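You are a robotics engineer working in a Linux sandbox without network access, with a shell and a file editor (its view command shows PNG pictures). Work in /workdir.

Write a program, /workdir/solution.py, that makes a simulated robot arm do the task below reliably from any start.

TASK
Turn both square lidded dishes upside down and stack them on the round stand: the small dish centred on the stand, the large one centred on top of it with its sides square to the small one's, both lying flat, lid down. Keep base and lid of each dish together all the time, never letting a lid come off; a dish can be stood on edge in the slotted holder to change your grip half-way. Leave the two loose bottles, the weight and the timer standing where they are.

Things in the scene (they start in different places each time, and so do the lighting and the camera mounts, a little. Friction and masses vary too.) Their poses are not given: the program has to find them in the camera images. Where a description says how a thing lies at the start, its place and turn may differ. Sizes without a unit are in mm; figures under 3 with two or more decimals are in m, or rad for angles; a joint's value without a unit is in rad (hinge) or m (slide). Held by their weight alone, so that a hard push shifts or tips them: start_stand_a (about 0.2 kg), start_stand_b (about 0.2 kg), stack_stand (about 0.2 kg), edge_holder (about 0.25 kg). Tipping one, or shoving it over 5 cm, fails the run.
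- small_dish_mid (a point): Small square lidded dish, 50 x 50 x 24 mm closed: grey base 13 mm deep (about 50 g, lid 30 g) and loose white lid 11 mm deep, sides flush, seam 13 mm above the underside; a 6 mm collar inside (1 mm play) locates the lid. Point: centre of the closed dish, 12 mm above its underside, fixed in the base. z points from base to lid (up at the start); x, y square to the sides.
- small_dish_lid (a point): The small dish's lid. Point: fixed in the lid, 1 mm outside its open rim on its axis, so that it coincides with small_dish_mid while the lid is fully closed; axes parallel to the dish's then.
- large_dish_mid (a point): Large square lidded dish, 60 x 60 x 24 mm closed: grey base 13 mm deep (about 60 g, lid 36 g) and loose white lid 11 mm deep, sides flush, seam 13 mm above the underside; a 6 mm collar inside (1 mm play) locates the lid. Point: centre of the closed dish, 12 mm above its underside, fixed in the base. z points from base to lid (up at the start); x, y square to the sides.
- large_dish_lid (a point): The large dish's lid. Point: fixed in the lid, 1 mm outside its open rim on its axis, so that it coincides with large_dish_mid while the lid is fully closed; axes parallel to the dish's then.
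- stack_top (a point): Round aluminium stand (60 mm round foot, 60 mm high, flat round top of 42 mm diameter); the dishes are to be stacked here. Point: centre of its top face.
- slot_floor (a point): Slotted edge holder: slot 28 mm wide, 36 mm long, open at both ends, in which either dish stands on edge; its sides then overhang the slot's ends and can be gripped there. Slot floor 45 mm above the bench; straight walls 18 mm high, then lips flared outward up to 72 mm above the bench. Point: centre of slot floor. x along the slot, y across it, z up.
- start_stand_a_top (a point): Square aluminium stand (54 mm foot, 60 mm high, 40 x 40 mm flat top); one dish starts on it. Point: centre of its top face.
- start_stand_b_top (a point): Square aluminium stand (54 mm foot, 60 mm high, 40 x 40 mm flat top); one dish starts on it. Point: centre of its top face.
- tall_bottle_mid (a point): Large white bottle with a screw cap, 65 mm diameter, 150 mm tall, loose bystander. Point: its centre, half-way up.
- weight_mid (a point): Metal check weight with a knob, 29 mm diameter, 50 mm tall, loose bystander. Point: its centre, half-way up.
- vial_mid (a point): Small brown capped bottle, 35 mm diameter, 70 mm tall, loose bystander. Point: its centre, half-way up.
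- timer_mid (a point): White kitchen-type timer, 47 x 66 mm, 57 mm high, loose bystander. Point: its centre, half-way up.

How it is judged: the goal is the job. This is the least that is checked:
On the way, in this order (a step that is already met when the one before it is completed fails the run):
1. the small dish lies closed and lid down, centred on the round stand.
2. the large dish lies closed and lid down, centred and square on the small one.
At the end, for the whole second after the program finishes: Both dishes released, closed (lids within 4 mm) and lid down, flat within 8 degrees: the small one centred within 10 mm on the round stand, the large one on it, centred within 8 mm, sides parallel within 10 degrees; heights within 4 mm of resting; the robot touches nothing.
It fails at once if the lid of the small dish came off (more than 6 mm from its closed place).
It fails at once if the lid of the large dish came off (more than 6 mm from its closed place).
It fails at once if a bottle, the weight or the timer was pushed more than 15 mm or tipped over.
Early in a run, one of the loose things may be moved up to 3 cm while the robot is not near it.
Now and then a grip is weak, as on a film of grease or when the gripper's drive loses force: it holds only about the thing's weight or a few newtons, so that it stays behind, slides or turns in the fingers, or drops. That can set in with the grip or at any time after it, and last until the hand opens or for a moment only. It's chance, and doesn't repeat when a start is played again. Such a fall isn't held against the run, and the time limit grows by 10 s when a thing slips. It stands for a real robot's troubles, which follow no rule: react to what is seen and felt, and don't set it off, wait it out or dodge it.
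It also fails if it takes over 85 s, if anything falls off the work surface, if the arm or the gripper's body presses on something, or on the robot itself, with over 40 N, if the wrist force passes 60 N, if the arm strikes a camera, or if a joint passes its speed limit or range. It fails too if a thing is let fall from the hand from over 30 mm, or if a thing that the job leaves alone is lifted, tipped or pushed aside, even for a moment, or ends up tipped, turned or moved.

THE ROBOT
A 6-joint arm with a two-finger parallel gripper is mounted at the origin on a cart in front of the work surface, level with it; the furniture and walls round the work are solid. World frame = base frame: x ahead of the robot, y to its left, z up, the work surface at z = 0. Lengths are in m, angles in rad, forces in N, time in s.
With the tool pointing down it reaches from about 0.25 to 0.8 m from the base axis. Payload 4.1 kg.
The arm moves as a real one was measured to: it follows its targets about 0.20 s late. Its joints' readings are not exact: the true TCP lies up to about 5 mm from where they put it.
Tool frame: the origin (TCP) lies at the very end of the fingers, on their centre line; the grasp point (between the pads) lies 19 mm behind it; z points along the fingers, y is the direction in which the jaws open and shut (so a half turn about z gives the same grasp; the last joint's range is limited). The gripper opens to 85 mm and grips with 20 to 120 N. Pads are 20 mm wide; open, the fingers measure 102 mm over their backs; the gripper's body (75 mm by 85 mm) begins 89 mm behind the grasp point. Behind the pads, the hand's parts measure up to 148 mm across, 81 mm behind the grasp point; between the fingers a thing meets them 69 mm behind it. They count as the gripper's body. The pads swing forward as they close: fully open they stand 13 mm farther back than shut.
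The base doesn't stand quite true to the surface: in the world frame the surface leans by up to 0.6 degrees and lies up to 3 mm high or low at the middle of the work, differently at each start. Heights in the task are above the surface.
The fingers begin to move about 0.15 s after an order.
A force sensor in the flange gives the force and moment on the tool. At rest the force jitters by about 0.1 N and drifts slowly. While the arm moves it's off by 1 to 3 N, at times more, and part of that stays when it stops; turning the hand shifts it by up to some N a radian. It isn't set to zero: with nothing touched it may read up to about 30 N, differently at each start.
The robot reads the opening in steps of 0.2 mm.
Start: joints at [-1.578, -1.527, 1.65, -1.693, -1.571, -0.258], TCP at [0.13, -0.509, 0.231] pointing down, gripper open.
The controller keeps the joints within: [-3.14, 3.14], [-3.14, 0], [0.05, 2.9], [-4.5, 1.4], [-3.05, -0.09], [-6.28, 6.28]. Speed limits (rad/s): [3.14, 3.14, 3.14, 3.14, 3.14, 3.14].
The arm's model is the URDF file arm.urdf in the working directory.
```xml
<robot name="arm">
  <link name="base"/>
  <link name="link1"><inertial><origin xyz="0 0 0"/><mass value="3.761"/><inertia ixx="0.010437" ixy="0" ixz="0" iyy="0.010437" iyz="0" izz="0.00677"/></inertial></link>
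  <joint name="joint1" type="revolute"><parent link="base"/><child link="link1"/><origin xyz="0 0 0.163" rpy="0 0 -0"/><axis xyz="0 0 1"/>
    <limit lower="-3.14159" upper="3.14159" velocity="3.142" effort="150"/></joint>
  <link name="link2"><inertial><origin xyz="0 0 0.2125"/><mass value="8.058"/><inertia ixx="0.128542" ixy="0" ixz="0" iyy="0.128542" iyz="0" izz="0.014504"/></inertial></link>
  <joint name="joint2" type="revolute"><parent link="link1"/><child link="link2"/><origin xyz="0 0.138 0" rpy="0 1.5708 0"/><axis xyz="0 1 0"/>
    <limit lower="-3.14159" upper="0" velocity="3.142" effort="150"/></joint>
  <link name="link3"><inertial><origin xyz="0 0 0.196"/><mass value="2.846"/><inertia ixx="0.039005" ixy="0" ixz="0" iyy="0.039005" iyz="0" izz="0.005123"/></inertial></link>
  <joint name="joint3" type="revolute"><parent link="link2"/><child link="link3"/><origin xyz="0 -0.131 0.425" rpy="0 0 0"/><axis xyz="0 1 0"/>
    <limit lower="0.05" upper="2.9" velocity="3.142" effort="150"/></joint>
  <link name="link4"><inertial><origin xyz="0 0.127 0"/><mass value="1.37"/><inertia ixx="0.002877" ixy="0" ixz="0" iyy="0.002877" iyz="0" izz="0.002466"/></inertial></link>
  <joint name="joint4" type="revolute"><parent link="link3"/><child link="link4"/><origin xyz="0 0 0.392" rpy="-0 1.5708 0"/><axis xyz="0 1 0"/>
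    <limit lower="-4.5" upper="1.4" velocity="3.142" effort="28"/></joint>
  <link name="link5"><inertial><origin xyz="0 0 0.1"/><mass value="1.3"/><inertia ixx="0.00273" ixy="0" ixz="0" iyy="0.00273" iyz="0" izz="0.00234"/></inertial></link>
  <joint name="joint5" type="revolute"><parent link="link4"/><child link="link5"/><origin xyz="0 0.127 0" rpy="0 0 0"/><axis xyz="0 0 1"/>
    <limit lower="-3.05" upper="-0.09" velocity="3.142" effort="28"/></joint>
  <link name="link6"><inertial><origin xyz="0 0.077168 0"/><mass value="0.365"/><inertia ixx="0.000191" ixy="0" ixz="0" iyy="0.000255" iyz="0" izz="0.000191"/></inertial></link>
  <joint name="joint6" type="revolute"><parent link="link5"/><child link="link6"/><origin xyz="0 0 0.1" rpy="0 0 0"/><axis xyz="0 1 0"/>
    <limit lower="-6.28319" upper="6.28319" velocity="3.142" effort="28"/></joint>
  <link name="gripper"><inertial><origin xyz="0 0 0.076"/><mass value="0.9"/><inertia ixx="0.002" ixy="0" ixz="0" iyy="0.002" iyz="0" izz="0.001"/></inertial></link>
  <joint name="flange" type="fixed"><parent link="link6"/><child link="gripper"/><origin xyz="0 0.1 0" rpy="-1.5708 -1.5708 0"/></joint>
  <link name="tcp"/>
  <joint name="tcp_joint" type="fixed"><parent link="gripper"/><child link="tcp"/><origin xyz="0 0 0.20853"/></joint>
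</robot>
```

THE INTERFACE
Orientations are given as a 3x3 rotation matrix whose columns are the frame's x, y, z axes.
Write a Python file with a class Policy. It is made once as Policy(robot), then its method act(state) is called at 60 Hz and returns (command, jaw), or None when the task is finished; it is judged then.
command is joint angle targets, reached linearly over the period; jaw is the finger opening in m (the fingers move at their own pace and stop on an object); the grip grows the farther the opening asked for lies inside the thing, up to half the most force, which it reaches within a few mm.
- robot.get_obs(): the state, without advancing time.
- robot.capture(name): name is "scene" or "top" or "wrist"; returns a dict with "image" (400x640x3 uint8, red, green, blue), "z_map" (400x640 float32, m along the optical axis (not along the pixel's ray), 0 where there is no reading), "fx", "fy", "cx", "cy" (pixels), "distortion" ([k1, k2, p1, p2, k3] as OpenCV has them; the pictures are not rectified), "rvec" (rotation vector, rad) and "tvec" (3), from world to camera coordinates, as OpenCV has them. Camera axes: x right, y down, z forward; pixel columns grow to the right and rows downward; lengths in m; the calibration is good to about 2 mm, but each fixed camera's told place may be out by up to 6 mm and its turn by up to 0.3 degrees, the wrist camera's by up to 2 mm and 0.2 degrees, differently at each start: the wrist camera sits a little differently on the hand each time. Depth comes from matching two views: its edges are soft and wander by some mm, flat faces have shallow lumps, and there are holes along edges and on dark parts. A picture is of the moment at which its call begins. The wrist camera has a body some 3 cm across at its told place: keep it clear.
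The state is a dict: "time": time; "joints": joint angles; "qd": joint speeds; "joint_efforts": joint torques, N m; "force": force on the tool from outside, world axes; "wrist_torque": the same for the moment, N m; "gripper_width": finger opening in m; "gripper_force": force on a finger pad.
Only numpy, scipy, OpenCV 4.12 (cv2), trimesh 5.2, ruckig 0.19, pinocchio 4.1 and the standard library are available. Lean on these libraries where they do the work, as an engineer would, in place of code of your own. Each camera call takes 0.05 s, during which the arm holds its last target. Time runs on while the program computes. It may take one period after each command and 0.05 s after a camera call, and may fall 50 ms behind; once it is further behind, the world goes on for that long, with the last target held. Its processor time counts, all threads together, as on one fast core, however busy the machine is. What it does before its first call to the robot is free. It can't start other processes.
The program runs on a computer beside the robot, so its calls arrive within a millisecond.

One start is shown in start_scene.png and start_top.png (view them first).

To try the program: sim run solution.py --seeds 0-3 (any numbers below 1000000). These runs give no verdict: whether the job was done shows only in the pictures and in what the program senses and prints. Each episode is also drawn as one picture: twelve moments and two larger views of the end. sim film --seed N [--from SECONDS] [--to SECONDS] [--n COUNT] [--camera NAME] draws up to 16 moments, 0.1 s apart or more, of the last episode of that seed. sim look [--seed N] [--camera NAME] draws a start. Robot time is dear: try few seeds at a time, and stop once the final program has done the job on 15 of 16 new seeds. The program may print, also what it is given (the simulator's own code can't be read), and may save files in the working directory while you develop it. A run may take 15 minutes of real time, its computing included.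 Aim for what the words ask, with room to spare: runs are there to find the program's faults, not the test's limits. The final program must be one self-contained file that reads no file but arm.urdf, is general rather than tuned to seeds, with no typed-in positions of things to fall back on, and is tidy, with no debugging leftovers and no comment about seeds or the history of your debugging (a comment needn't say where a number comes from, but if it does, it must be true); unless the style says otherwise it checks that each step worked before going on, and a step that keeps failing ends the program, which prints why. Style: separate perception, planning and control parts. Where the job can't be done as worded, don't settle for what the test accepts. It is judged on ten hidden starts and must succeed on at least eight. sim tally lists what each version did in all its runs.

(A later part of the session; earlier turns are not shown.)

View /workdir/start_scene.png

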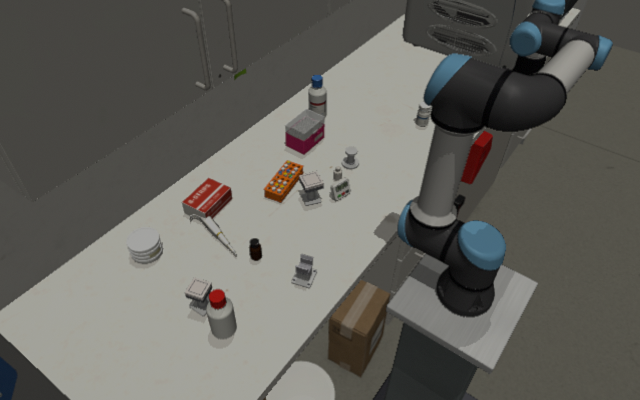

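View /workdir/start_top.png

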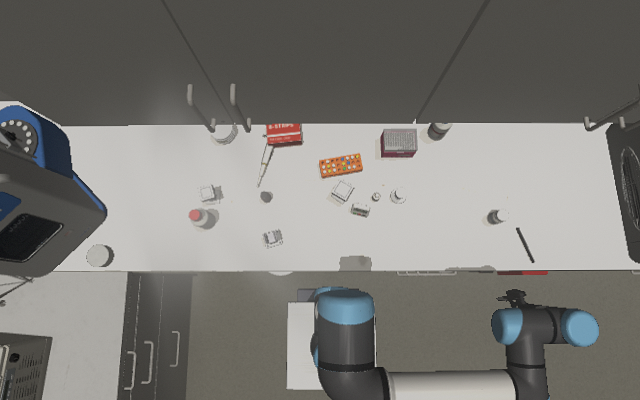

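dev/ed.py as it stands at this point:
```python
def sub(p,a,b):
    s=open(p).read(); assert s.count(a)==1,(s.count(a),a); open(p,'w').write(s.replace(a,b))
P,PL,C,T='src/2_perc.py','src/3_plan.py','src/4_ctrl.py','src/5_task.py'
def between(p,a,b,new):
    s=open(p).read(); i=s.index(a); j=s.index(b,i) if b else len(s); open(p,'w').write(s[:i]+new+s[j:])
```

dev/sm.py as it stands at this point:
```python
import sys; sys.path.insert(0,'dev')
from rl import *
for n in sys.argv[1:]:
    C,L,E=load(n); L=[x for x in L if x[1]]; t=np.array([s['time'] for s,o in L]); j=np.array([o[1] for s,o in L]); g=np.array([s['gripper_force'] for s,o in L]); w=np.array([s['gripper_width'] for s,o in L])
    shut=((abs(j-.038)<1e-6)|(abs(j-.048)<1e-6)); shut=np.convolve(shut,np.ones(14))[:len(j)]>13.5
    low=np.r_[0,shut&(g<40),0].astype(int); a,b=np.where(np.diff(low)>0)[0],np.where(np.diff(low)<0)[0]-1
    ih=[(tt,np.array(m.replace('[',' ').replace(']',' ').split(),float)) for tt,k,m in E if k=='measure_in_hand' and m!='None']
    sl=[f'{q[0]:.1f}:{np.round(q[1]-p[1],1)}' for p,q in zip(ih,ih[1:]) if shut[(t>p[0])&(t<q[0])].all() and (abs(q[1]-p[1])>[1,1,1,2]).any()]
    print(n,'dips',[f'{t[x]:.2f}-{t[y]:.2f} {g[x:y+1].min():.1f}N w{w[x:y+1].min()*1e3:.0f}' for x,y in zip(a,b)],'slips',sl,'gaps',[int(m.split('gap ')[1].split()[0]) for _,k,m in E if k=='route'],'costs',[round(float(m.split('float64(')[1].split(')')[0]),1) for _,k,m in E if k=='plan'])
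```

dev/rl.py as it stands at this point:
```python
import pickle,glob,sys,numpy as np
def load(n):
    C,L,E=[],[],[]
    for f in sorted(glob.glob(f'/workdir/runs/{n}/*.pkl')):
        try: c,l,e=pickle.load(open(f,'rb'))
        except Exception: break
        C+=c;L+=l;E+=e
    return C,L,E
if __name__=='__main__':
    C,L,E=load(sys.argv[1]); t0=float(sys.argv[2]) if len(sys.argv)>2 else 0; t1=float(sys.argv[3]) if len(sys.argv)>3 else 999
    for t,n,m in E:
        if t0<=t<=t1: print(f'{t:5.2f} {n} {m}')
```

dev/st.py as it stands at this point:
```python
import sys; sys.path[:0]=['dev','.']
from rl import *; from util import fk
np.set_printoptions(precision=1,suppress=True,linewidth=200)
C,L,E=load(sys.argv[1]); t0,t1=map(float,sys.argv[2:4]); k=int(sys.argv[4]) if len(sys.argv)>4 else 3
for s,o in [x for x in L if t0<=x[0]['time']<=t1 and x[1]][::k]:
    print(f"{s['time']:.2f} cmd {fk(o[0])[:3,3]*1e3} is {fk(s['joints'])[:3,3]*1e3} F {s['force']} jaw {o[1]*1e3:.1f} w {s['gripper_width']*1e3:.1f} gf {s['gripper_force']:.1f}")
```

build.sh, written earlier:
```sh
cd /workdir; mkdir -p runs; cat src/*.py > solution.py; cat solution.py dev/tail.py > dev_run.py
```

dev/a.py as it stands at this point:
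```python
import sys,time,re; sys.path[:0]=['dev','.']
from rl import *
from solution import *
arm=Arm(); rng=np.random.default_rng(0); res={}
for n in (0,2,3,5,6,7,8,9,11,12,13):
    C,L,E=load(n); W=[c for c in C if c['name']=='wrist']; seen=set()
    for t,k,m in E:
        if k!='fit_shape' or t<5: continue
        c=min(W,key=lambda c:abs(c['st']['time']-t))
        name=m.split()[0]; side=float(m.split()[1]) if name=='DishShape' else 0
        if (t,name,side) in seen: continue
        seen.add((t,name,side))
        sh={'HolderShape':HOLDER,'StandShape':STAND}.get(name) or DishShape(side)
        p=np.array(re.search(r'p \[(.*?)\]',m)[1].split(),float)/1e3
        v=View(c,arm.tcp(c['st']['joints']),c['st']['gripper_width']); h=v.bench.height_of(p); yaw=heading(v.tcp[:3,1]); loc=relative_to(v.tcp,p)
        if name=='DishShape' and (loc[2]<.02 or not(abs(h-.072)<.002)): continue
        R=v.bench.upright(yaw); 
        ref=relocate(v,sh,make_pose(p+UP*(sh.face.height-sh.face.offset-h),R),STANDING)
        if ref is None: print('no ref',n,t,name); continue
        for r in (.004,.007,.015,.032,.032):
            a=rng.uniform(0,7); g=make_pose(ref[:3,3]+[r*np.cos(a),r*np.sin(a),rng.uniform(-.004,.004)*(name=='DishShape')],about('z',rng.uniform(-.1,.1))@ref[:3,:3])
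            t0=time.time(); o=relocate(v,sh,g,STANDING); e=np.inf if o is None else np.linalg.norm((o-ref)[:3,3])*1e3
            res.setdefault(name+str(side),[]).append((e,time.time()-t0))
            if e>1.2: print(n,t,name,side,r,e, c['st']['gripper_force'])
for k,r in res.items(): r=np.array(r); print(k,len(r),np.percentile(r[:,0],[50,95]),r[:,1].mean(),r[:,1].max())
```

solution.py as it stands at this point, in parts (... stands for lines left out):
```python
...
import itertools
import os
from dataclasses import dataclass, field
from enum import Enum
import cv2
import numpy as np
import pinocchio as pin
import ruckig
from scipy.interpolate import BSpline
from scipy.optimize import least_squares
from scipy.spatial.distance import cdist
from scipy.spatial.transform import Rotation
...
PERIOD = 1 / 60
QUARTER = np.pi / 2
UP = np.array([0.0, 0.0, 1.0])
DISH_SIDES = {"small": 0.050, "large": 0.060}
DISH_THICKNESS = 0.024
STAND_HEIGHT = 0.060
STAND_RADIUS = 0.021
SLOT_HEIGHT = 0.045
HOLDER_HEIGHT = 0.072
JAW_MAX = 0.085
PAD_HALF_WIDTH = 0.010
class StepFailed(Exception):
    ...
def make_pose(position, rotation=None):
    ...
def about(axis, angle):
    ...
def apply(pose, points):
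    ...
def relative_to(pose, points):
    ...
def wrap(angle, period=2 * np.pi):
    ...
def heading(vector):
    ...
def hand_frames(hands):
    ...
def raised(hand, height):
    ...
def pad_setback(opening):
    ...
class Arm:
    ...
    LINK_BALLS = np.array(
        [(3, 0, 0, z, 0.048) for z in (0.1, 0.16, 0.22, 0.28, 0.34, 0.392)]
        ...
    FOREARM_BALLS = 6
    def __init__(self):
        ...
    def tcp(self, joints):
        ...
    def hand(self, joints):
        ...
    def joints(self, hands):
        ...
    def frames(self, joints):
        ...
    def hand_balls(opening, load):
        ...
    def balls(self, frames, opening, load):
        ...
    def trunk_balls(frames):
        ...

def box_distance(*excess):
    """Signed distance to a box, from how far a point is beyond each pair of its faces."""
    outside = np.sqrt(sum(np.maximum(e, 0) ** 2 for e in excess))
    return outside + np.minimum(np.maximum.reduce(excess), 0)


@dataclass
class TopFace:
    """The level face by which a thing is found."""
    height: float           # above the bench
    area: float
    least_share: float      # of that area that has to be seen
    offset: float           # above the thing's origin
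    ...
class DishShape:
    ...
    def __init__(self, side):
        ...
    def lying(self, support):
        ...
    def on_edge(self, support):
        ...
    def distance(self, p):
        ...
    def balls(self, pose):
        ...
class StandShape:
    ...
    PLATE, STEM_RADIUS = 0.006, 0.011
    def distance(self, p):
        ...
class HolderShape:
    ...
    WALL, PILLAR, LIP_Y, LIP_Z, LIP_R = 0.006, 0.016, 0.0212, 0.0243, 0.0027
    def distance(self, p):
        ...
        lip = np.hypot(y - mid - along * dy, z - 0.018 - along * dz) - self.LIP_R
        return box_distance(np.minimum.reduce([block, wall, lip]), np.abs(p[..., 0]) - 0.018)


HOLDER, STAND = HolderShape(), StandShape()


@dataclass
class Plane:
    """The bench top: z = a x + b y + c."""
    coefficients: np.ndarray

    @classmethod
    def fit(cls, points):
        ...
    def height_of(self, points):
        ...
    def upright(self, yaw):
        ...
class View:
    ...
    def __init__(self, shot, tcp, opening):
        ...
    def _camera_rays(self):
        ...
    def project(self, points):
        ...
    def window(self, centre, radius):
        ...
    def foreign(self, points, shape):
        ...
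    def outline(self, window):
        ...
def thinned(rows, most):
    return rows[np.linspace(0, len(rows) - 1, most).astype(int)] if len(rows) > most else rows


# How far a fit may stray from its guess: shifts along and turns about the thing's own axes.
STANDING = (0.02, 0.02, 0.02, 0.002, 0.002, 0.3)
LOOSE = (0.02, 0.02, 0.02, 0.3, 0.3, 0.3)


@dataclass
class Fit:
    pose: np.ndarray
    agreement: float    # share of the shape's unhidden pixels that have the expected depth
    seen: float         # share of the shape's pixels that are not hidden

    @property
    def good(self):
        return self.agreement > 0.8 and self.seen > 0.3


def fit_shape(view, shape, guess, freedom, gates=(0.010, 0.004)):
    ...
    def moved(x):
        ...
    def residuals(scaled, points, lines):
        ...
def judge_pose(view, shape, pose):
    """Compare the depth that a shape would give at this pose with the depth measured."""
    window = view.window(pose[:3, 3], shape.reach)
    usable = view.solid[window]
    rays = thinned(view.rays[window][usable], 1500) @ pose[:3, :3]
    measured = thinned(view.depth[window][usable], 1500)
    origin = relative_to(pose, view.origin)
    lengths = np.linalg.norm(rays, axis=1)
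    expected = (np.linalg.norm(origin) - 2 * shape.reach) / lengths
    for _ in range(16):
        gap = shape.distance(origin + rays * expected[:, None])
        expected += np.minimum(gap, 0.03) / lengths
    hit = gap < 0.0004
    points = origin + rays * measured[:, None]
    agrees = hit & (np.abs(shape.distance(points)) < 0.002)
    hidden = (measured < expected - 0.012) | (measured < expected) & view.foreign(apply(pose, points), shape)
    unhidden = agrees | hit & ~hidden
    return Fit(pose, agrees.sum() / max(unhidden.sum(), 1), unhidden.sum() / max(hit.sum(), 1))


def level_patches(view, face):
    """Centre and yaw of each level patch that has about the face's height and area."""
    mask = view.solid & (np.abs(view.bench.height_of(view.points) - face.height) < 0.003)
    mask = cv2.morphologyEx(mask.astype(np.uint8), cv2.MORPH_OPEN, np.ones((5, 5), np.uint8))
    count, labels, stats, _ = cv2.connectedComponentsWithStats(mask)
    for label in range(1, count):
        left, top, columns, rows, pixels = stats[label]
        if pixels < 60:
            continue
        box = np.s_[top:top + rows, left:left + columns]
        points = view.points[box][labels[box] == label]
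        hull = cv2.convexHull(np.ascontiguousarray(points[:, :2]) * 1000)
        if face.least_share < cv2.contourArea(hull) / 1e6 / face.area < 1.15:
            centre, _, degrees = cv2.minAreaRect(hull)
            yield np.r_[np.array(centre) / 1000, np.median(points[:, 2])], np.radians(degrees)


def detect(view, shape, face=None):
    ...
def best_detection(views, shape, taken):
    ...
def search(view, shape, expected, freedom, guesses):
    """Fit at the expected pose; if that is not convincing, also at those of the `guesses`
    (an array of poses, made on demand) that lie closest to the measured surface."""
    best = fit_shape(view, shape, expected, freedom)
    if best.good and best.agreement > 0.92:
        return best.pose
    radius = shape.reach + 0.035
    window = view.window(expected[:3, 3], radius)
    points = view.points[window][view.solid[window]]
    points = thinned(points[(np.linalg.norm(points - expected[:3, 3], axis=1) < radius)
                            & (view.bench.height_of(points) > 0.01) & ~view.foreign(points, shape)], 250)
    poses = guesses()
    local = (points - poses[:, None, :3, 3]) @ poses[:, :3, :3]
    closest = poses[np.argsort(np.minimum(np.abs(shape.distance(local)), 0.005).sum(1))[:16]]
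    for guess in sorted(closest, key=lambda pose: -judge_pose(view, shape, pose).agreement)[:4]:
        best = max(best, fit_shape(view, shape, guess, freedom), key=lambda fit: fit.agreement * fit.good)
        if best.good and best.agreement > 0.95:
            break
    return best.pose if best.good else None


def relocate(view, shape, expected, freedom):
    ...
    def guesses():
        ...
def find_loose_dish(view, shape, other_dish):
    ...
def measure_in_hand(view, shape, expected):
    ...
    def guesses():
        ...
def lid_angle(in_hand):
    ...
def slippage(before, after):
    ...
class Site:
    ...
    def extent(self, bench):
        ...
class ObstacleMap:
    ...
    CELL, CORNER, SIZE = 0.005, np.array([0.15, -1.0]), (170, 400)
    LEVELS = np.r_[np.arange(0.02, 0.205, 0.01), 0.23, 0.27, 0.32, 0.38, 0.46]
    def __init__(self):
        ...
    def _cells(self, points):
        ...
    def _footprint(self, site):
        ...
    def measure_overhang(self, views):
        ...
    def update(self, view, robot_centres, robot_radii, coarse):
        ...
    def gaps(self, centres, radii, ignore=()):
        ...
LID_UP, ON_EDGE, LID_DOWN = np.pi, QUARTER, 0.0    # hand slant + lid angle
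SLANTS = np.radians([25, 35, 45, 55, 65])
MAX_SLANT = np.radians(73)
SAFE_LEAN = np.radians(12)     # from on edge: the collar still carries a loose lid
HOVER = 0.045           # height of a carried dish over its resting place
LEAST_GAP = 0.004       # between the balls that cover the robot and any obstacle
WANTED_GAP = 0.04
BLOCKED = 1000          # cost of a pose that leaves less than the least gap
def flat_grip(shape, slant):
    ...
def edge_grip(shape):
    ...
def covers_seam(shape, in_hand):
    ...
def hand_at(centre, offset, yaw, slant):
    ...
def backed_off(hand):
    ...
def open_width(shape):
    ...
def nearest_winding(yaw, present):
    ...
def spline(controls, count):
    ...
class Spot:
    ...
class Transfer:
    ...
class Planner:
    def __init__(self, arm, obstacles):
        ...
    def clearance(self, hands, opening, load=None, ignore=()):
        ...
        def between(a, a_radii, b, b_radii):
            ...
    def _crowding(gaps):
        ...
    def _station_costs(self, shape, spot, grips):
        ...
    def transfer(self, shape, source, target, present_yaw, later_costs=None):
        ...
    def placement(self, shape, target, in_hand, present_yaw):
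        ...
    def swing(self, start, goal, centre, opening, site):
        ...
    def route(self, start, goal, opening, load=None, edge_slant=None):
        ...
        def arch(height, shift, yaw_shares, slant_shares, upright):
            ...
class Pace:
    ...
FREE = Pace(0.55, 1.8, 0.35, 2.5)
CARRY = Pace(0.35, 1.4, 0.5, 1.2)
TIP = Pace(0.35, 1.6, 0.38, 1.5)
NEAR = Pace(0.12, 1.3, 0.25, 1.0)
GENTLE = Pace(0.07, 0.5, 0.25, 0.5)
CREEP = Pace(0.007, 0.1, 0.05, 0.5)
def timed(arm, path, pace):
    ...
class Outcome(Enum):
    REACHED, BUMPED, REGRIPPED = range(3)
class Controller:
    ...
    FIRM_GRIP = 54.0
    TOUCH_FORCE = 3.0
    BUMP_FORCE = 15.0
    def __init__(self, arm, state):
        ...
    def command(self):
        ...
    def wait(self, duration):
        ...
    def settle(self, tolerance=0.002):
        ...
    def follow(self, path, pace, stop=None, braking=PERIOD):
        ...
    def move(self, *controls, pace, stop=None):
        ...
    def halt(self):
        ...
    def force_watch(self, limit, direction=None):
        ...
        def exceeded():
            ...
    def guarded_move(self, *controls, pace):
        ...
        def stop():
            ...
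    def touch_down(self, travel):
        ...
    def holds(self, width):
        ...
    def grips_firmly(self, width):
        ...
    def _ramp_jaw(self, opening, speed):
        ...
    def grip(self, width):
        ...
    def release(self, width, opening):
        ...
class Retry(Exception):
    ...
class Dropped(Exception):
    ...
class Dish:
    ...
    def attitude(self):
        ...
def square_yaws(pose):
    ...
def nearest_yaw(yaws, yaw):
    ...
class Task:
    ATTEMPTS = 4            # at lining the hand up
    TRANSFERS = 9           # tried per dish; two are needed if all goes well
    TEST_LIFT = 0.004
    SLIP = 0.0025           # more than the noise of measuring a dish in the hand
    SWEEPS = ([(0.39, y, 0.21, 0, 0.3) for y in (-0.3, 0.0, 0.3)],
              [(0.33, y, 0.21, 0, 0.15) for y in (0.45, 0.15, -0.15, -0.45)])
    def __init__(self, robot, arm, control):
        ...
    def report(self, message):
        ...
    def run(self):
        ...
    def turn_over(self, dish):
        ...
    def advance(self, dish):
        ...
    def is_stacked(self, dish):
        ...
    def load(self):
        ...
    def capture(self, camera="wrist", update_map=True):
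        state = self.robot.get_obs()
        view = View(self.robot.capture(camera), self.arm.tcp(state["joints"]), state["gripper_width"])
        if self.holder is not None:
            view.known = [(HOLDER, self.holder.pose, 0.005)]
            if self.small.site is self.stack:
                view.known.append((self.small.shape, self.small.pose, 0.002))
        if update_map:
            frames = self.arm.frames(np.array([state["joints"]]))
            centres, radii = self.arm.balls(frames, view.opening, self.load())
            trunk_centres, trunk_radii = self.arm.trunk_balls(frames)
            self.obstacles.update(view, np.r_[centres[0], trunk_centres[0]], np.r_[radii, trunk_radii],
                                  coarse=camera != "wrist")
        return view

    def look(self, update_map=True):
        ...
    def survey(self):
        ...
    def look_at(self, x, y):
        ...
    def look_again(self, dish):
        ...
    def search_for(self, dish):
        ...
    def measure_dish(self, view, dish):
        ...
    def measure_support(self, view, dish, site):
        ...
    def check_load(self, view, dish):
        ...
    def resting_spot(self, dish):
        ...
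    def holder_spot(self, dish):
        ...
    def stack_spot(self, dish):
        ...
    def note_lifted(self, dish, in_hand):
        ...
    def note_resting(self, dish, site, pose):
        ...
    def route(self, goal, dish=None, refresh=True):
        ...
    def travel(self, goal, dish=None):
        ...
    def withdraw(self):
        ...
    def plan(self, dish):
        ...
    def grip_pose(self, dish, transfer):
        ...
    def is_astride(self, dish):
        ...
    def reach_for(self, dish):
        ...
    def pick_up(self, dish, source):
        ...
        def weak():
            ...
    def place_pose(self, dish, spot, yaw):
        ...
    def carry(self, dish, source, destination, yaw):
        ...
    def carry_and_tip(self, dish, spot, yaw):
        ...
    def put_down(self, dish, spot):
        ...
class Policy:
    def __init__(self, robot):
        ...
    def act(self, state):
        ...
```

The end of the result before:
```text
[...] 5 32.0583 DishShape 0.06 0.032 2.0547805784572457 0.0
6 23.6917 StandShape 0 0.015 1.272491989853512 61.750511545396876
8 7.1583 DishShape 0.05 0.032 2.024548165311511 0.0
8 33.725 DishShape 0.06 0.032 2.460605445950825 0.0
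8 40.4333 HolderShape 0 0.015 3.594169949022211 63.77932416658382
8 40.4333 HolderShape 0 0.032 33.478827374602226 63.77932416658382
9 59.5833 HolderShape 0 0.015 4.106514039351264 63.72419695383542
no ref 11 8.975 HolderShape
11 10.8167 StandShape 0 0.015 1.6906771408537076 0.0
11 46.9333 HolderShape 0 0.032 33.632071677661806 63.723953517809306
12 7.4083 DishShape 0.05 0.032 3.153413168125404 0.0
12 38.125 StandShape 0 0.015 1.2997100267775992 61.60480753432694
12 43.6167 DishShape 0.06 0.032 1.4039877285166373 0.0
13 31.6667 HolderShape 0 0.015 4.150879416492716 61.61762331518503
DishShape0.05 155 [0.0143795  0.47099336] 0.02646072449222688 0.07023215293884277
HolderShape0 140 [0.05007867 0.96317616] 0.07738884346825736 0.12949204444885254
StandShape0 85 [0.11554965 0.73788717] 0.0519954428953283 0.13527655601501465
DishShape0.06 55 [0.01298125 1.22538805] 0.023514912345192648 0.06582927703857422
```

```bash
cd /workdir; python3 - <<'E'
import sys; sys.path.insert(0,'dev')
from ed import *
sub(P,'''    @property
    def good(self):
        return self.agreement > 0.8 and self.seen > 0.3
''','''    @property
    def score(self):
        """A pose behind the true one can agree where it shows, but is mostly hidden."""
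        return self.agreement * min(self.seen / 0.65, 1)
''')
sub(P,'''    best = fit_shape(view, shape, expected, freedom)
    if best.good and best.agreement > 0.92:
        return best.pose
''','''    def converged(guess):
        for _ in range(3):
            fit = fit_shape(view, shape, guess, freedom)
            step, guess = np.linalg.norm((fit.pose - guess)[:3, 3]), fit.pose
            if step < 0.002:
                break
        return fit

    best = converged(expected)
    if best.score > 0.93:
        return best.pose
''')
sub(P,"-judge_pose(view, shape, pose).agreement)","-judge_pose(view, shape, pose).score)")
sub(P,'''fit_shape(view, shape, guess, freedom), key=lambda fit: fit.agreement * fit.good)
        if best.good and best.agreement > 0.95:''','''converged(guess), key=lambda fit: fit.score)
        if best.score > 0.95:''')
sub(P,"if best.good else None","if best.score > 0.8 else None")
sub('dev/a.py',"c['st']['gripper_force'])","c['st']['gripper_force'], o is not None and [(round(f.agreement,2),round(f.seen,2)) for f in (judge_pose(v,sh,o),judge_pose(v,sh,ref))])")
sub('dev/a.py',"(.004,.007,.015,.032,.032)","(.004,.004,.007,.007,.015,.015,.025,.032,.032)")
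E
sh dev/build.sh; grep -n "\.good" solution.py; OMP_NUM_THREADS=1 python3 dev/a.py
```

```text
no ref 11 8.975 HolderShape
DishShape0.05 279 [0.01113076 0.06506955] 0.0260047365687654 0.045647621154785156
HolderShape0 252 [0.04378986 0.12711171] 0.1047508158381023 0.20996451377868652
StandShape0 153 [0.10670599 0.55499209] 0.0513154618880328 0.1937875747680664
DishShape0.06 99 [0.00720677 0.0282259 ] 0.024673933934683753 0.04198455810546875
```

```bash
cd /workdir; python3 - <<'E'
import sys; sys.path.insert(0,'dev')
from ed import *
between(P,"    hidden = (measured < expected","@dataclass" if False else "def level_patches",'''    excused = hit & ~agrees & (measured < expected) & view.foreign(apply(pose, points), shape)
    unhidden = agrees | hit & ~excused & (measured > expected - 0.012)
    due = max(hit.sum() - excused.sum(), 0.4 * hit.sum(), 1)
    return Fit(pose, agrees.sum() / max(unhidden.sum(), 1), unhidden.sum() / due)


''')
sub(P,"# share of the shape's pixels that are not hidden","# share of its pixels that are not hidden, hiding by known things apart")
sub(T,'''                view.known.append((self.small.shape, self.small.pose, 0.002))
''','''                view.known.append((self.small.shape, self.small.pose, 0.002))
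            view.known += [(dish.shape, view.tcp @ dish.in_hand, 0.004)
                           for dish in self.dishes if dish.in_hand is not None]
''')
E
sh dev/build.sh;  OMP_NUM_THREADS=1 python3 dev/a.py; sim run dev_run.py --seeds 100-100;  sim run dev_run.py --seeds 9-11; python3 dev/sm.py 14 15 16 17; for i in 14 15 16 17; do python3 dev/rl.py $i 5 | grep fit_shape | awk '$(NF-2)<0.93 || $NF<0.8'; done
```

```text
no ref 11 8.975 HolderShape
DishShape0.05 279 [0.01113076 0.06506955] 0.02468341653065015 0.04592752456665039
HolderShape0 252 [0.04378986 0.12711171] 0.09998708963394165 0.21329236030578613
StandShape0 153 [0.10670599 0.55499209] 0.04826097550734975 0.16771578788757324
DishShape0.06 99 [0.00720677 0.0282259 ] 0.023242962480795503 0.04340505599975586
seed 100: ran (51.56 s, 1.31 s of it while the program computed)
  peaks (forces smoothed over 0.04 s; joint_speed as a share of its limit): {'wrist_N': 13.09, 'joint_speed': 0.59}
  printed:
    log 14
     28.9 s  small dish on the stack: 0.6 mm off centre, -0.4 mm in height, tilt 0.5 deg, twist +0.0 deg
     50.2 s  large dish on the stack: 0.4 mm off centre, -0.2 mm in height, tilt 0.5 deg, twist -0.5 deg
     50.2 s  both dishes are stacked
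seed 100 drawn, picture: /workdir/pics/film_26_100.png
1 run
seed 9: ran (58.7 s, 1.1 s of it while the program computed)
  peaks (forces smoothed over 0.04 s; joint_speed as a share of its limit): {'wrist_N': 8.79, 'joint_speed': 0.6}
  printed:
    log 17
     27.6 s  small dish on the stack: 1.0 mm off centre, +0.1 mm in height, tilt 1.3 deg, twist +0.0 deg
     32.7 s  large dish: the grip is weak or askew
     43.4 s  large dish: the grip is weak or askew
     46.5 s  large dish: the grip did not hold
     57.4 s  large dish on the stack: 0.8 mm off centre, +0.2 mm in height, tilt 1.2 deg, twist -0.8 deg
     57.4 s  both dishes are stacked
seed 10: ran (52.44 s, 1.27 s of it while the program computed)
  peaks (forces smoothed over 0.04 s; joint_speed as a share of its limit): {'wrist_N': 7.88, 'joint_speed': 0.53}
  printed:
    log 15
     27.5 s  small dish on the stack: 1.2 mm off centre, +0.3 mm in height, tilt 0.9 deg, twist +0.0 deg
     51.1 s  large dish on the stack: 0.8 mm off centre, +0.3 mm in height, tilt 1.4 deg, twist +0.1 deg
     51.1 s  both dishes are stacked
seed 11: ran (57.51 s, 1.38 s of it while the program computed)
  peaks (forces smoothed over 0.04 s; joint_speed as a share of its limit): {'wrist_N': 9.42, 'joint_speed': 0.7}
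  printed:
    log 16
      9.3 s  small dish: the grip is weak or askew
     21.1 s  small dish: the grip is weak or askew
     23.1 s  small dish: the grip did not hold
     32.6 s  small dish on the stack: 0.3 mm off centre, -0.2 mm in height, tilt 1.1 deg, twist +0.0 deg
     56.2 s  large dish on the stack: 0.8 mm off centre, -0.1 mm in height, tilt 0.8 deg, twist -0.0 deg
     56.2 s  both dishes are stacked
seed 9 drawn, picture: /workdir/pics/film_29_9.png
seed 10 drawn, picture: /workdir/pics/film_29_10.png
seed 11 drawn, picture: /workdir/pics/film_29_11.png
3 run
14 dips [] slips [] gaps [106, 116, 95, 44, 24, 23, 42, 26, 23] costs [6.0, 1.5, 0.5, 0.2]
15 dips [] slips [] gaps [106, 116, 95, 53, 25, 19, 56, 35, 30, 19] costs [1.5, 0.9, 0.8, 0.4]
16 dips ['20.58-20.58 33.7N w49', '22.03-22.53 9.0N w50'] slips [] gaps [106, 116, 95, 32, 23, 26, 37, 29, 26] costs [3.3, 2.9, 0.6, 0.6, 0.6, 1.5, 0.0]
17 dips ['44.57-45.08 4.4N w59'] slips [] gaps [106, 116, 95, 83, 20, 25, 35, 24, 23] costs [1.7, 0.7, 2.0, 1.8, 1.2, 1.2, 1.2]
15.02 fit_shape HolderShape  p [392.6 185.9  46.6] d [-1.7 -0.1  3.5] rot [0.3 0.2 0.3] ag 0.64 seen 1.00
15.02 fit_shape HolderShape  p [392.6 186.   46.5] d [-0.1  0.1 -0.2] rot [ 0.3  0.2 -0.1] ag 0.64 seen 1.00
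22.98 fit_shape StandShape  p [ 487.2 -135.5   60. ] d [  7.  -10.9  -0.1] rot [ 0.5 -0.2 -3.2] ag 0.65 seen 0.86
15.29 fit_shape HolderShape  p [515.3 107.1  43. ] d [-0.4  1.3  3.8] rot [0.4 0.2 0.8] ag 0.63 seen 1.00
15.29 fit_shape HolderShape  p [514.9 107.4  42.3] d [-0.3  0.3 -0.7] rot [2.3 1.  0. ] ag 0.64 seen 1.00
```

```bash
cd /workdir; for i in 16 17; do python3 dev/rl.py $i | grep -c None; done; python3 dev/st.py 17 32.0 32.4 3 | cut -c1-6,70-; python3 dev/st.py 17 42.7 43.1 3| cut -c1-6,70-;  python3 dev/st.py 16 8.6 9.0 3| cut -c1-6,70-; md5sum solution.py; sim run solution.py --seeds 200-203;  sim run solution.py --seeds 204-207
```

```text
0
0
32.00 5] jaw 48.0 w 57.8 gf 45.9
32.05 1] jaw 48.0 w 57.1 gf 62.9
32.10 2] jaw 48.0 w 57.1 gf 62.9
32.15 9] jaw 48.0 w 57.1 gf 64.2
32.20  ] jaw 48.0 w 57.6 gf 56.4
32.30 7] jaw 55.9 w 59.5 gf 8.7
32.35 6] jaw 57.9 w 59.5 gf 8.7
32.40 7] jaw 59.8 w 59.5 gf 8.7
42.70 8] jaw 48.0 w 58.1 gf 52.6
42.75 4] jaw 48.0 w 57.6 gf 63.4
42.80 3] jaw 48.0 w 57.6 gf 63.4
42.85 3] jaw 48.0 w 57.6 gf 63.7
42.90 5] jaw 48.0 w 58.1 gf 55.2
43.00 5] jaw 55.9 w 60.0 gf 2.1
43.05 2] jaw 57.9 w 60.0 gf 2.1
43.10 5] jaw 59.8 w 60.0 gf 1.9
8.60 c] jaw 38.0 w 47.5 gf 61.4
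8.65 c] jaw 38.0 w 47.5 gf 61.4
8.70 c] jaw 38.0 w 47.5 gf 61.4
8.75 c] jaw 38.0 w 47.3 gf 62.2
8.85 c] jaw 45.3 w 49.0 gf 26.6
8.90 c] jaw 47.2 w 49.0 gf 26.6
8.95 c] jaw 49.1 w 49.0 gf 25.1
9.00 c] jaw 51.1 w 47.3 gf 61.7
48ab6d9a258412cb7957678a05389441  solution.py
seed 200: ran (51.35 s, 1.17 s of it while the program computed)
  peaks (forces smoothed over 0.04 s; joint_speed as a share of its limit): {'wrist_N': 11.26, 'joint_speed': 0.65}
  printed:
     27.5 s  small dish on the stack: 0.6 mm off centre, -0.3 mm in height, tilt 0.9 deg, twist +0.0 deg
     50.0 s  large dish on the stack: 0.7 mm off centre, -0.2 mm in height, tilt 0.3 deg, twist +0.1 deg
     50.0 s  both dishes are stacked
seed 201: ran (50.56 s, 1.21 s of it while the program computed)
  peaks (forces smoothed over 0.04 s; joint_speed as a share of its limit): {'wrist_N': 8.24, 'joint_speed': 0.48}
  printed:
     27.0 s  small dish on the stack: 0.8 mm off centre, +0.3 mm in height, tilt 0.9 deg, twist +0.0 deg
     49.2 s  large dish on the stack: 0.6 mm off centre, +0.3 mm in height, tilt 0.5 deg, twist -0.4 deg
     49.2 s  both dishes are stacked
seed 202: ran (59.55 s, 1.38 s of it while the program computed)
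  peaks (forces smoothed over 0.04 s; joint_speed as a share of its limit): {'wrist_N': 9.22, 'joint_speed': 0.63}
  printed:
     26.4 s  small dish on the stack: 0.7 mm off centre, +0.0 mm in height, tilt 1.0 deg, twist +0.0 deg
     44.3 s  large dish: slipped 4 mm in the fingers
     44.3 s  large dish: the grip is too weak to tip it
     48.4 s  large dish: put back for a new grip
     58.2 s  large dish on the stack: 0.7 mm off centre, +0.0 mm in height, tilt 0.9 deg, twist -0.6 deg
     58.2 s  both dishes are stacked
seed 203: ran (54.08 s, 1.18 s of it while the program computed)
  peaks (forces smoothed over 0.04 s; joint_speed as a share of its limit): {'wrist_N': 8.68, 'joint_speed': 0.63}
  printed:
     28.2 s  small dish on the stack: 0.7 mm off centre, -0.4 mm in height, tilt 0.1 deg, twist +0.0 deg
     52.7 s  large dish on the stack: 1.0 mm off centre, -0.6 mm in height, tilt 0.6 deg, twist +0.1 deg
     52.7 s  both dishes are stacked
seed 200 drawn, picture: /workdir/pics/film_33_200.png
seed 201 drawn, picture: /workdir/pics/film_33_201.png
seed 202 drawn, picture: /workdir/pics/film_33_202.png
seed 203 drawn, picture: /workdir/pics/film_33_203.png
4 run
seed 204: ran (52.46 s, 1.16 s of it while the program computed)
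  peaks (forces smoothed over 0.04 s; joint_speed as a share of its limit): {'wrist_N': 11.97, 'joint_speed': 0.62}
  printed:
     27.9 s  small dish on the stack: 0.7 mm off centre, -0.1 mm in height, tilt 0.7 deg, twist +0.0 deg
     51.1 s  large dish on the stack: 0.6 mm off centre, -0.1 mm in height, tilt 0.3 deg, twist +0.1 deg
     51.1 s  both dishes are stacked
seed 205: ran (51.8 s, 1.18 s of it while the program computed)
  peaks (forces smoothed over 0.04 s; joint_speed as a share of its limit): {'wrist_N': 15.87, 'joint_speed': 0.69}
  printed:
     26.8 s  small dish on the stack: 0.5 mm off centre, -0.2 mm in height, tilt 0.8 deg, twist +0.0 deg
     41.3 s  large dish: the grip is weak or askew
     50.5 s  large dish on the stack: 0.7 mm off centre, -0.1 mm in height, tilt 0.0 deg, twist +0.0 deg
     50.5 s  both dishes are stacked
seed 206: ran (50.33 s, 1.18 s of it while the program computed)
  peaks (forces smoothed over 0.04 s; joint_speed as a share of its limit): {'wrist_N': 8.69, 'joint_speed': 0.65}
  printed:
     27.1 s  small dish on the stack: 0.5 mm off centre, -0.0 mm in height, tilt 0.3 deg, twist +0.0 deg
     49.0 s  large dish on the stack: 0.7 mm off centre, -0.0 mm in height, tilt 0.1 deg, twist +0.2 deg
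     49.0 s  both dishes are stacked
seed 207: ran (51.93 s, 1.2 s of it while the program computed)
  peaks (forces smoothed over 0.04 s; joint_speed as a share of its limit): {'wrist_N': 9.12, 'joint_speed': 0.5}
  printed:
     27.8 s  small dish on the stack: 0.9 mm off centre, -0.4 mm in height, tilt 0.3 deg, twist +0.0 deg
     50.6 s  large dish on the stack: 0.9 mm off centre, +0.0 mm in height, tilt 1.1 deg, twist -0.6 deg
     50.6 s  both dishes are stacked
seed 204 drawn, picture: /workdir/pics/film_37_204.png
seed 205 drawn, picture: /workdir/pics/film_37_205.png
seed 206 drawn, picture: /workdir/pics/film_37_206.png
seed 207 drawn, picture: /workdir/pics/film_37_207.png
4 run
```

```bash
cd /workdir; sim run solution.py --seeds 208-211;  sim run solution.py --seeds 212-215
```

```text
seed 208: ran (51.25 s, 1.0 s of it while the program computed)
  peaks (forces smoothed over 0.04 s; joint_speed as a share of its limit): {'wrist_N': 9.83, 'joint_speed': 0.69}
  printed:
     26.5 s  small dish on the stack: 0.7 mm off centre, +0.1 mm in height, tilt 1.1 deg, twist +0.0 deg
     49.9 s  large dish on the stack: 0.8 mm off centre, +0.3 mm in height, tilt 1.3 deg, twist +0.2 deg
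     49.9 s  both dishes are stacked
seed 209: ran (49.95 s, 1.07 s of it while the program computed)
  peaks (forces smoothed over 0.04 s; joint_speed as a share of its limit): {'wrist_N': 10.19, 'joint_speed': 0.49}
  printed:
     26.4 s  small dish on the stack: 1.1 mm off centre, +0.1 mm in height, tilt 1.4 deg, twist +0.0 deg
     48.6 s  large dish on the stack: 1.0 mm off centre, +0.3 mm in height, tilt 1.4 deg, twist +0.2 deg
     48.6 s  both dishes are stacked
seed 210: ran (51.43 s, 1.12 s of it while the program computed)
  peaks (forces smoothed over 0.04 s; joint_speed as a share of its limit): {'wrist_N': 12.01, 'joint_speed': 0.48}
  printed:
     26.5 s  small dish on the stack: 0.6 mm off centre, +0.0 mm in height, tilt 0.2 deg, twist +0.0 deg
     50.1 s  large dish on the stack: 0.5 mm off centre, +0.1 mm in height, tilt 0.4 deg, twist +0.6 deg
     50.1 s  both dishes are stacked
seed 211: ran (52.12 s, 1.07 s of it while the program computed)
  peaks (forces smoothed over 0.04 s; joint_speed as a share of its limit): {'wrist_N': 10.03, 'joint_speed': 0.68}
  printed:
     26.9 s  small dish on the stack: 0.5 mm off centre, -0.4 mm in height, tilt 0.3 deg, twist +0.0 deg
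     50.8 s  large dish on the stack: 0.2 mm off centre, +0.3 mm in height, tilt 1.1 deg, twist -0.7 deg
     50.8 s  both dishes are stacked
seed 208 drawn, picture: /workdir/pics/film_41_208.png
seed 209 drawn, picture: /workdir/pics/film_41_209.png
seed 210 drawn, picture: /workdir/pics/film_41_210.png
seed 211 drawn, picture: /workdir/pics/film_41_211.png
4 run
seed 212: ran (52.13 s, 1.22 s of it while the program computed)
  peaks (forces smoothed over 0.04 s; joint_speed as a share of its limit): {'wrist_N': 13.64, 'joint_speed': 0.63}
  printed:
     27.9 s  small dish on the stack: 0.4 mm off centre, +0.4 mm in height, tilt 0.8 deg, twist +0.0 deg
     50.8 s  large dish on the stack: 0.8 mm off centre, +0.0 mm in height, tilt 1.1 deg, twist +0.0 deg
     50.8 s  both dishes are stacked
seed 213: ran (52.06 s, 1.01 s of it while the program computed)
  peaks (forces smoothed over 0.04 s; joint_speed as a share of its limit): {'wrist_N': 7.53, 'joint_speed': 0.54}
  printed:
     28.1 s  small dish on the stack: 1.0 mm off centre, -0.4 mm in height, tilt 0.5 deg, twist +0.0 deg
     50.7 s  large dish on the stack: 0.8 mm off centre, +0.2 mm in height, tilt 0.8 deg, twist +0.1 deg
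     50.7 s  both dishes are stacked
seed 214: ran (51.02 s, 1.32 s of it while the program computed)
  peaks (forces smoothed over 0.04 s; joint_speed as a share of its limit): {'wrist_N': 10.97, 'joint_speed': 0.61}
  printed:
     22.3 s  small dish: slipped 4 mm in the fingers
     28.6 s  small dish on the stack: 0.3 mm off centre, -0.2 mm in height, tilt 0.6 deg, twist +0.0 deg
     49.7 s  large dish on the stack: 0.3 mm off centre, -0.1 mm in height, tilt 0.5 deg, twist +0.1 deg
     49.7 s  both dishes are stacked
seed 215: ran (52.01 s, 1.21 s of it while the program computed)
  peaks (forces smoothed over 0.04 s; joint_speed as a share of its limit): {'wrist_N': 12.93, 'joint_speed': 0.52}
  printed:
     27.7 s  small dish on the stack: 0.8 mm off centre, -0.2 mm in height, tilt 1.5 deg, twist +0.0 deg
     50.7 s  large dish on the stack: 0.5 mm off centre, -0.2 mm in height, tilt 0.7 deg, twist -0.5 deg
     50.7 s  both dishes are stacked
seed 212 drawn, picture: /workdir/pics/film_45_212.png
seed 213 drawn, picture: /workdir/pics/film_45_213.png
seed 214 drawn, picture: /workdir/pics/film_45_214.png
seed 215 drawn, picture: /workdir/pics/film_45_215.png
4 run
```

```bash
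cd /workdir; python3 - <<'E'
import cv2,glob,numpy as np,subprocess
a=[];b=[]
for s in range(200,216):
    im=cv2.imread(glob.glob(f'pics/film_*_{s}.png')[0]); w=cv2.resize(im[730:960,200:440],(384,368),interpolation=cv2.INTER_CUBIC); cv2.putText(w,str(s),(5,22),0,.8,(0,0,255),2); a.append(w)
    o=subprocess.run(f'sim film --seed {s} --from 7 --to 90 --n 2 --camera top',shell=True,capture_output=True,text=True); b.append(o.stdout.split()[-1])
cv2.imwrite('m.png',np.vstack([np.hstack(a[i:i+4]) for i in range(0,16,4)]))
print(b,cv2.imread(b[0]).shape)
out=[]
for s,f in zip(range(200,216),b):
    im=cv2.imread(f); h,w=im.shape[:2]; 
    if s==200: cv2.imwrite('one.png',im)
E
sim tally | tail -20
```

View /workdir/m.png

View /workdir/one.png

```text
['/workdir/pics/part_2_200.png', '/workdir/pics/part_3_201.png', '/workdir/pics/part_4_202.png', '/workdir/pics/part_5_203.png', '/workdir/pics/part_6_204.png', '/workdir/pics/part_7_205.png', '/workdir/pics/part_8_206.png', '/workdir/pics/part_9_207.png', '/workdir/pics/part_10_208.png', '/workdir/pics/part_11_209.png', '/workdir/pics/part_12_210.png', '/workdir/pics/part_13_211.png', '/workdir/pics/part_14_212.png', '/workdir/pics/part_15_213.png', '/workdir/pics/part_16_214.png', '/workdir/pics/part_17_215.png'] (450, 1200, 3)
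versions 1-4: 6 runs
version 5, dev_run.py: 1 runs, on seeds 0; peak wrist force 12 N, highest fall 0 mm, largest shift of a thing to be left alone 1 mm
version 6, dev_run.py: 4 runs, on seeds 1-4; peak wrist force 13 N, highest fall 91 mm, largest shift of a thing to be left alone 1 mm
version 7, dev_ease.py: 1 runs, on seeds 2; peak wrist force 10 N, highest fall 0 mm, largest shift of a thing to be left alone 1 mm
version 8, dev_run.py: 4 runs, on seeds 3-6; peak wrist force 10 N, highest fall 0 mm, largest shift of a thing to be left alone 1 mm
version 9, dev_a.py: 1 runs, on seeds 6; peak wrist force 11 N, highest fall 3 mm, largest shift of a thing to be left alone 1 mm
version 10, dev_b.py: 1 runs, on seeds 4; peak wrist force 11 N, highest fall 128 mm, largest shift of a thing to be left alone 1 mm
version 11, dev_c.py: 1 runs, on seeds 7; peak wrist force 12 N, highest fall 0 mm, largest shift of a thing to be left alone 1 mm
version 12, dev_c.py: 1 runs, on seeds 8; peak wrist force 15 N, highest fall 0 mm, largest shift of a thing to be left alone 1 mm
version 13, solution.py: 4 runs, on seeds 100-103; peak wrist force 12 N, highest fall 0 mm, largest shift of a thing to be left alone 1 mm
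version 14, dev_c.py: 1 runs, on seeds 100; peak wrist force 7 N, highest fall 0 mm, largest shift of a thing to be left alone 1 mm
version 15, dev_run.py: 4 runs, on seeds 9-11,100; peak wrist force 13 N, highest fall 0 mm, largest shift of a thing to be left alone 1 mm
version 16, solution.py as it stands: 16 runs, on seeds 200-215; peak wrist force 16 N, highest fall 0 mm, largest shift of a thing to be left alone 1 mm
```

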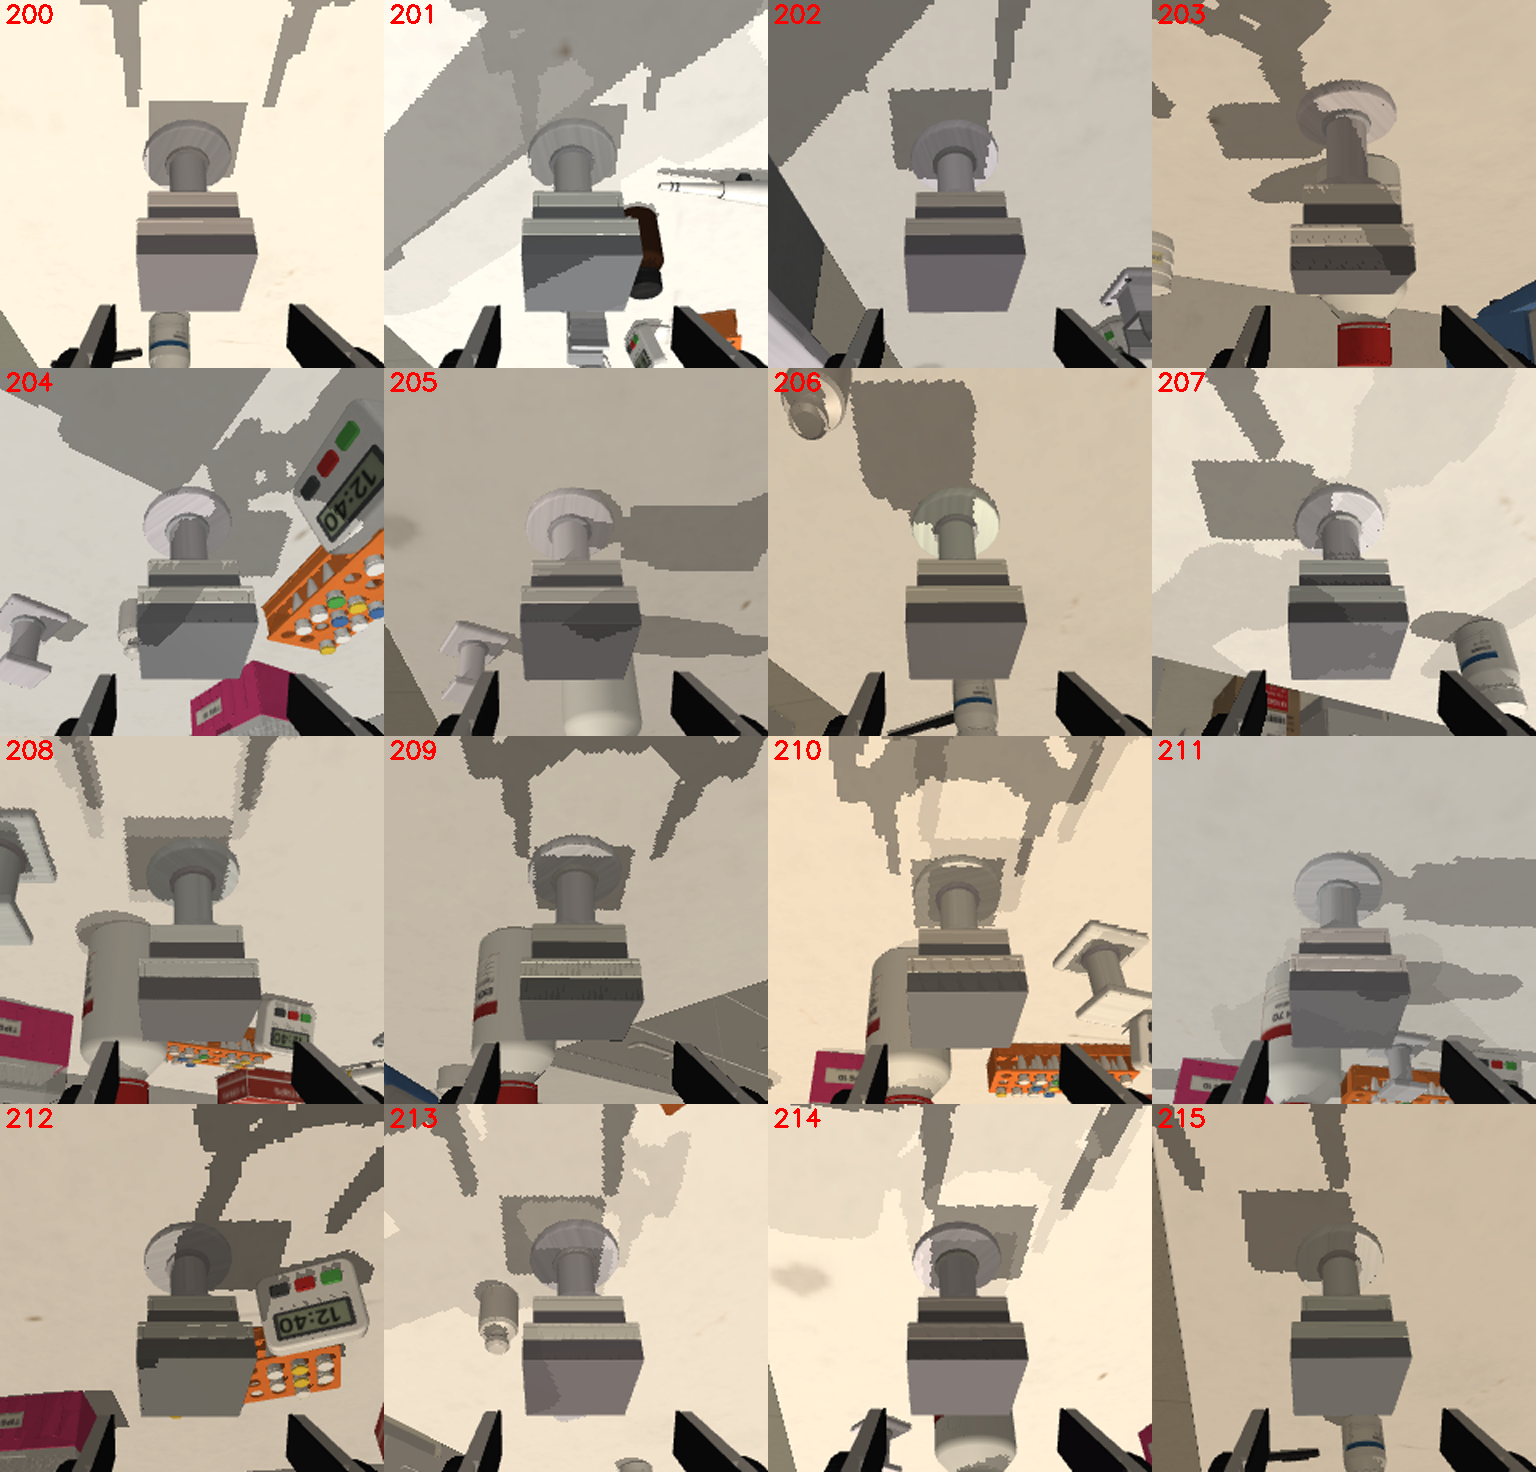

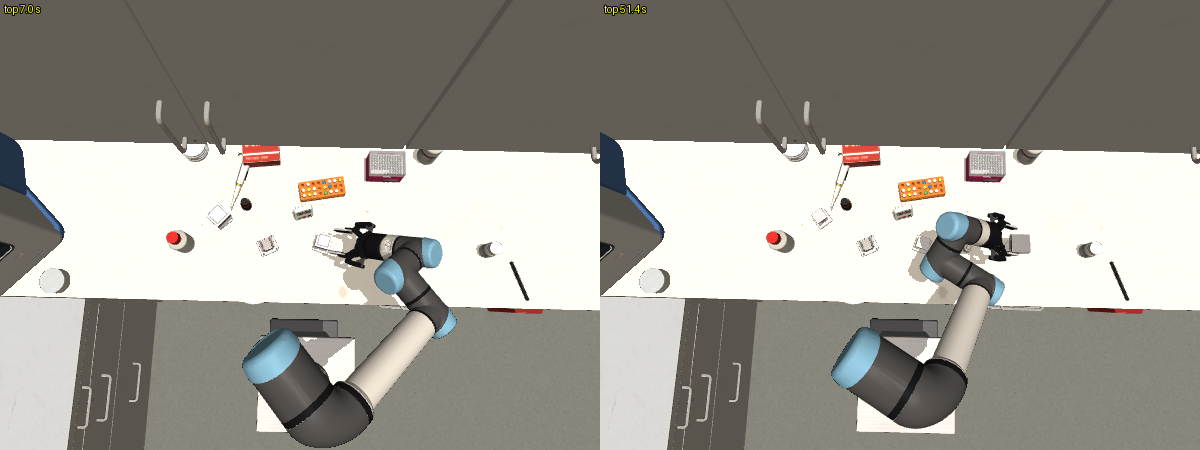

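```bash
cd /workdir; python3 - <<'E'
import ast,re,collections
s=open('solution.py').read(); t=ast.parse(s)
names=[n.name for n in ast.walk(t) if isinstance(n,(ast.FunctionDef,ast.ClassDef))]+[x.id for n in ast.walk(t) if isinstance(n,ast.Assign) for tt in n.targets for x in ast.walk(tt) if isinstance(x,ast.Name)]+[a.asname or a.name for n in ast.walk(t) if isinstance(n,(ast.Import,ast.ImportFrom)) for a in n.names]
print('used once:',sorted({n for n in names if len(re.findall(r'\b'+re.escape(n)+r'\b',s))<2}))
E
grep -niE "seed|debug|pickle|open\(|todo" solution.py; grep -n "# " solution.py | grep -v "====" | cut -c1-150; md5sum solution.py
rm -rf runs data dev_*.py m.png m2.png h0.png h1.png one.png __pycache__; ls
```

```text
used once: ['Policy', 'act']
49:# Geometry
105:    # (joint whose frame it is fixed in, x, y, z, radius)
196:# Perception
208:    height: float           # above the bench
210:    least_share: float      # of that area that has to be seen
211:    offset: float           # above the thing's origin
212:    orientations: list      # that the thing may have, given the directions of the face's sides
307:        self.known = []     # (shape, pose, margin) of things that may touch the one looked for
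382:# How far a fit may stray from its guess: shifts along and turns about the thing's own axes.
390:    agreement: float    # share of the shape's unhidden pixels that have the expected depth
391:    seen: float         # share of its pixels that are not hidden, hiding by known things apart
489:    latest = np.flatnonzero(apart[best] < 0.04)[-1]     # it may have been moved between views
540:        # Shape alone does not tell lid from base: on the sides, the lid is the lighter half.
682:# Planning
685:LID_UP, ON_EDGE, LID_DOWN = np.pi, QUARTER, 0.0    # hand slant + lid angle
688:SAFE_LEAN = np.radians(12)     # from on edge: the collar still carries a loose lid
689:HOVER = 0.045           # height of a carried dish over its resting place
690:LEAST_GAP = 0.004       # between the balls that cover the robot and any obstacle
692:BLOCKED = 1000          # cost of a pose that leaves less than the least gap
783:        # Keep away from a stretched elbow and from a wrist over the base, too.
884:    speed: float            # of the TCP
886:    ramp: float             # time to reach full speed
887:    swerve: float           # acceleration of the TCP in bends
920:# Control
1047:# Task
1062:    pose: np.ndarray = None         # where it rests, or last rested
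1063:    site: Site = None               # what it rests on; None while it is carried
1064:    in_hand: np.ndarray = None      # pose in the TCP frame while it is carried
1082:    ATTEMPTS = 4            # at lining the hand up
1083:    TRANSFERS = 9           # tried per dish; two are needed if all goes well
1085:    SLIP = 0.0025           # more than the noise of measuring a dish in the hand
1095:        self.jaw_centre = np.zeros(3)       # where the wrist camera sees the middle of the jaw
1149:    # ---- looking ----
1278:    # ---- where dishes rest ----
1307:    # ---- moving the empty hand ----
1383:    # ---- moving a dish ----
1455:            # A slip that came with a passing dip in the drive's force is no sign of greasy pads.
48ab6d9a258412cb7957678a05389441  solution.py
arm.urdf
dev
pics
solution.py
src
start_scene.png
start_top.png
```

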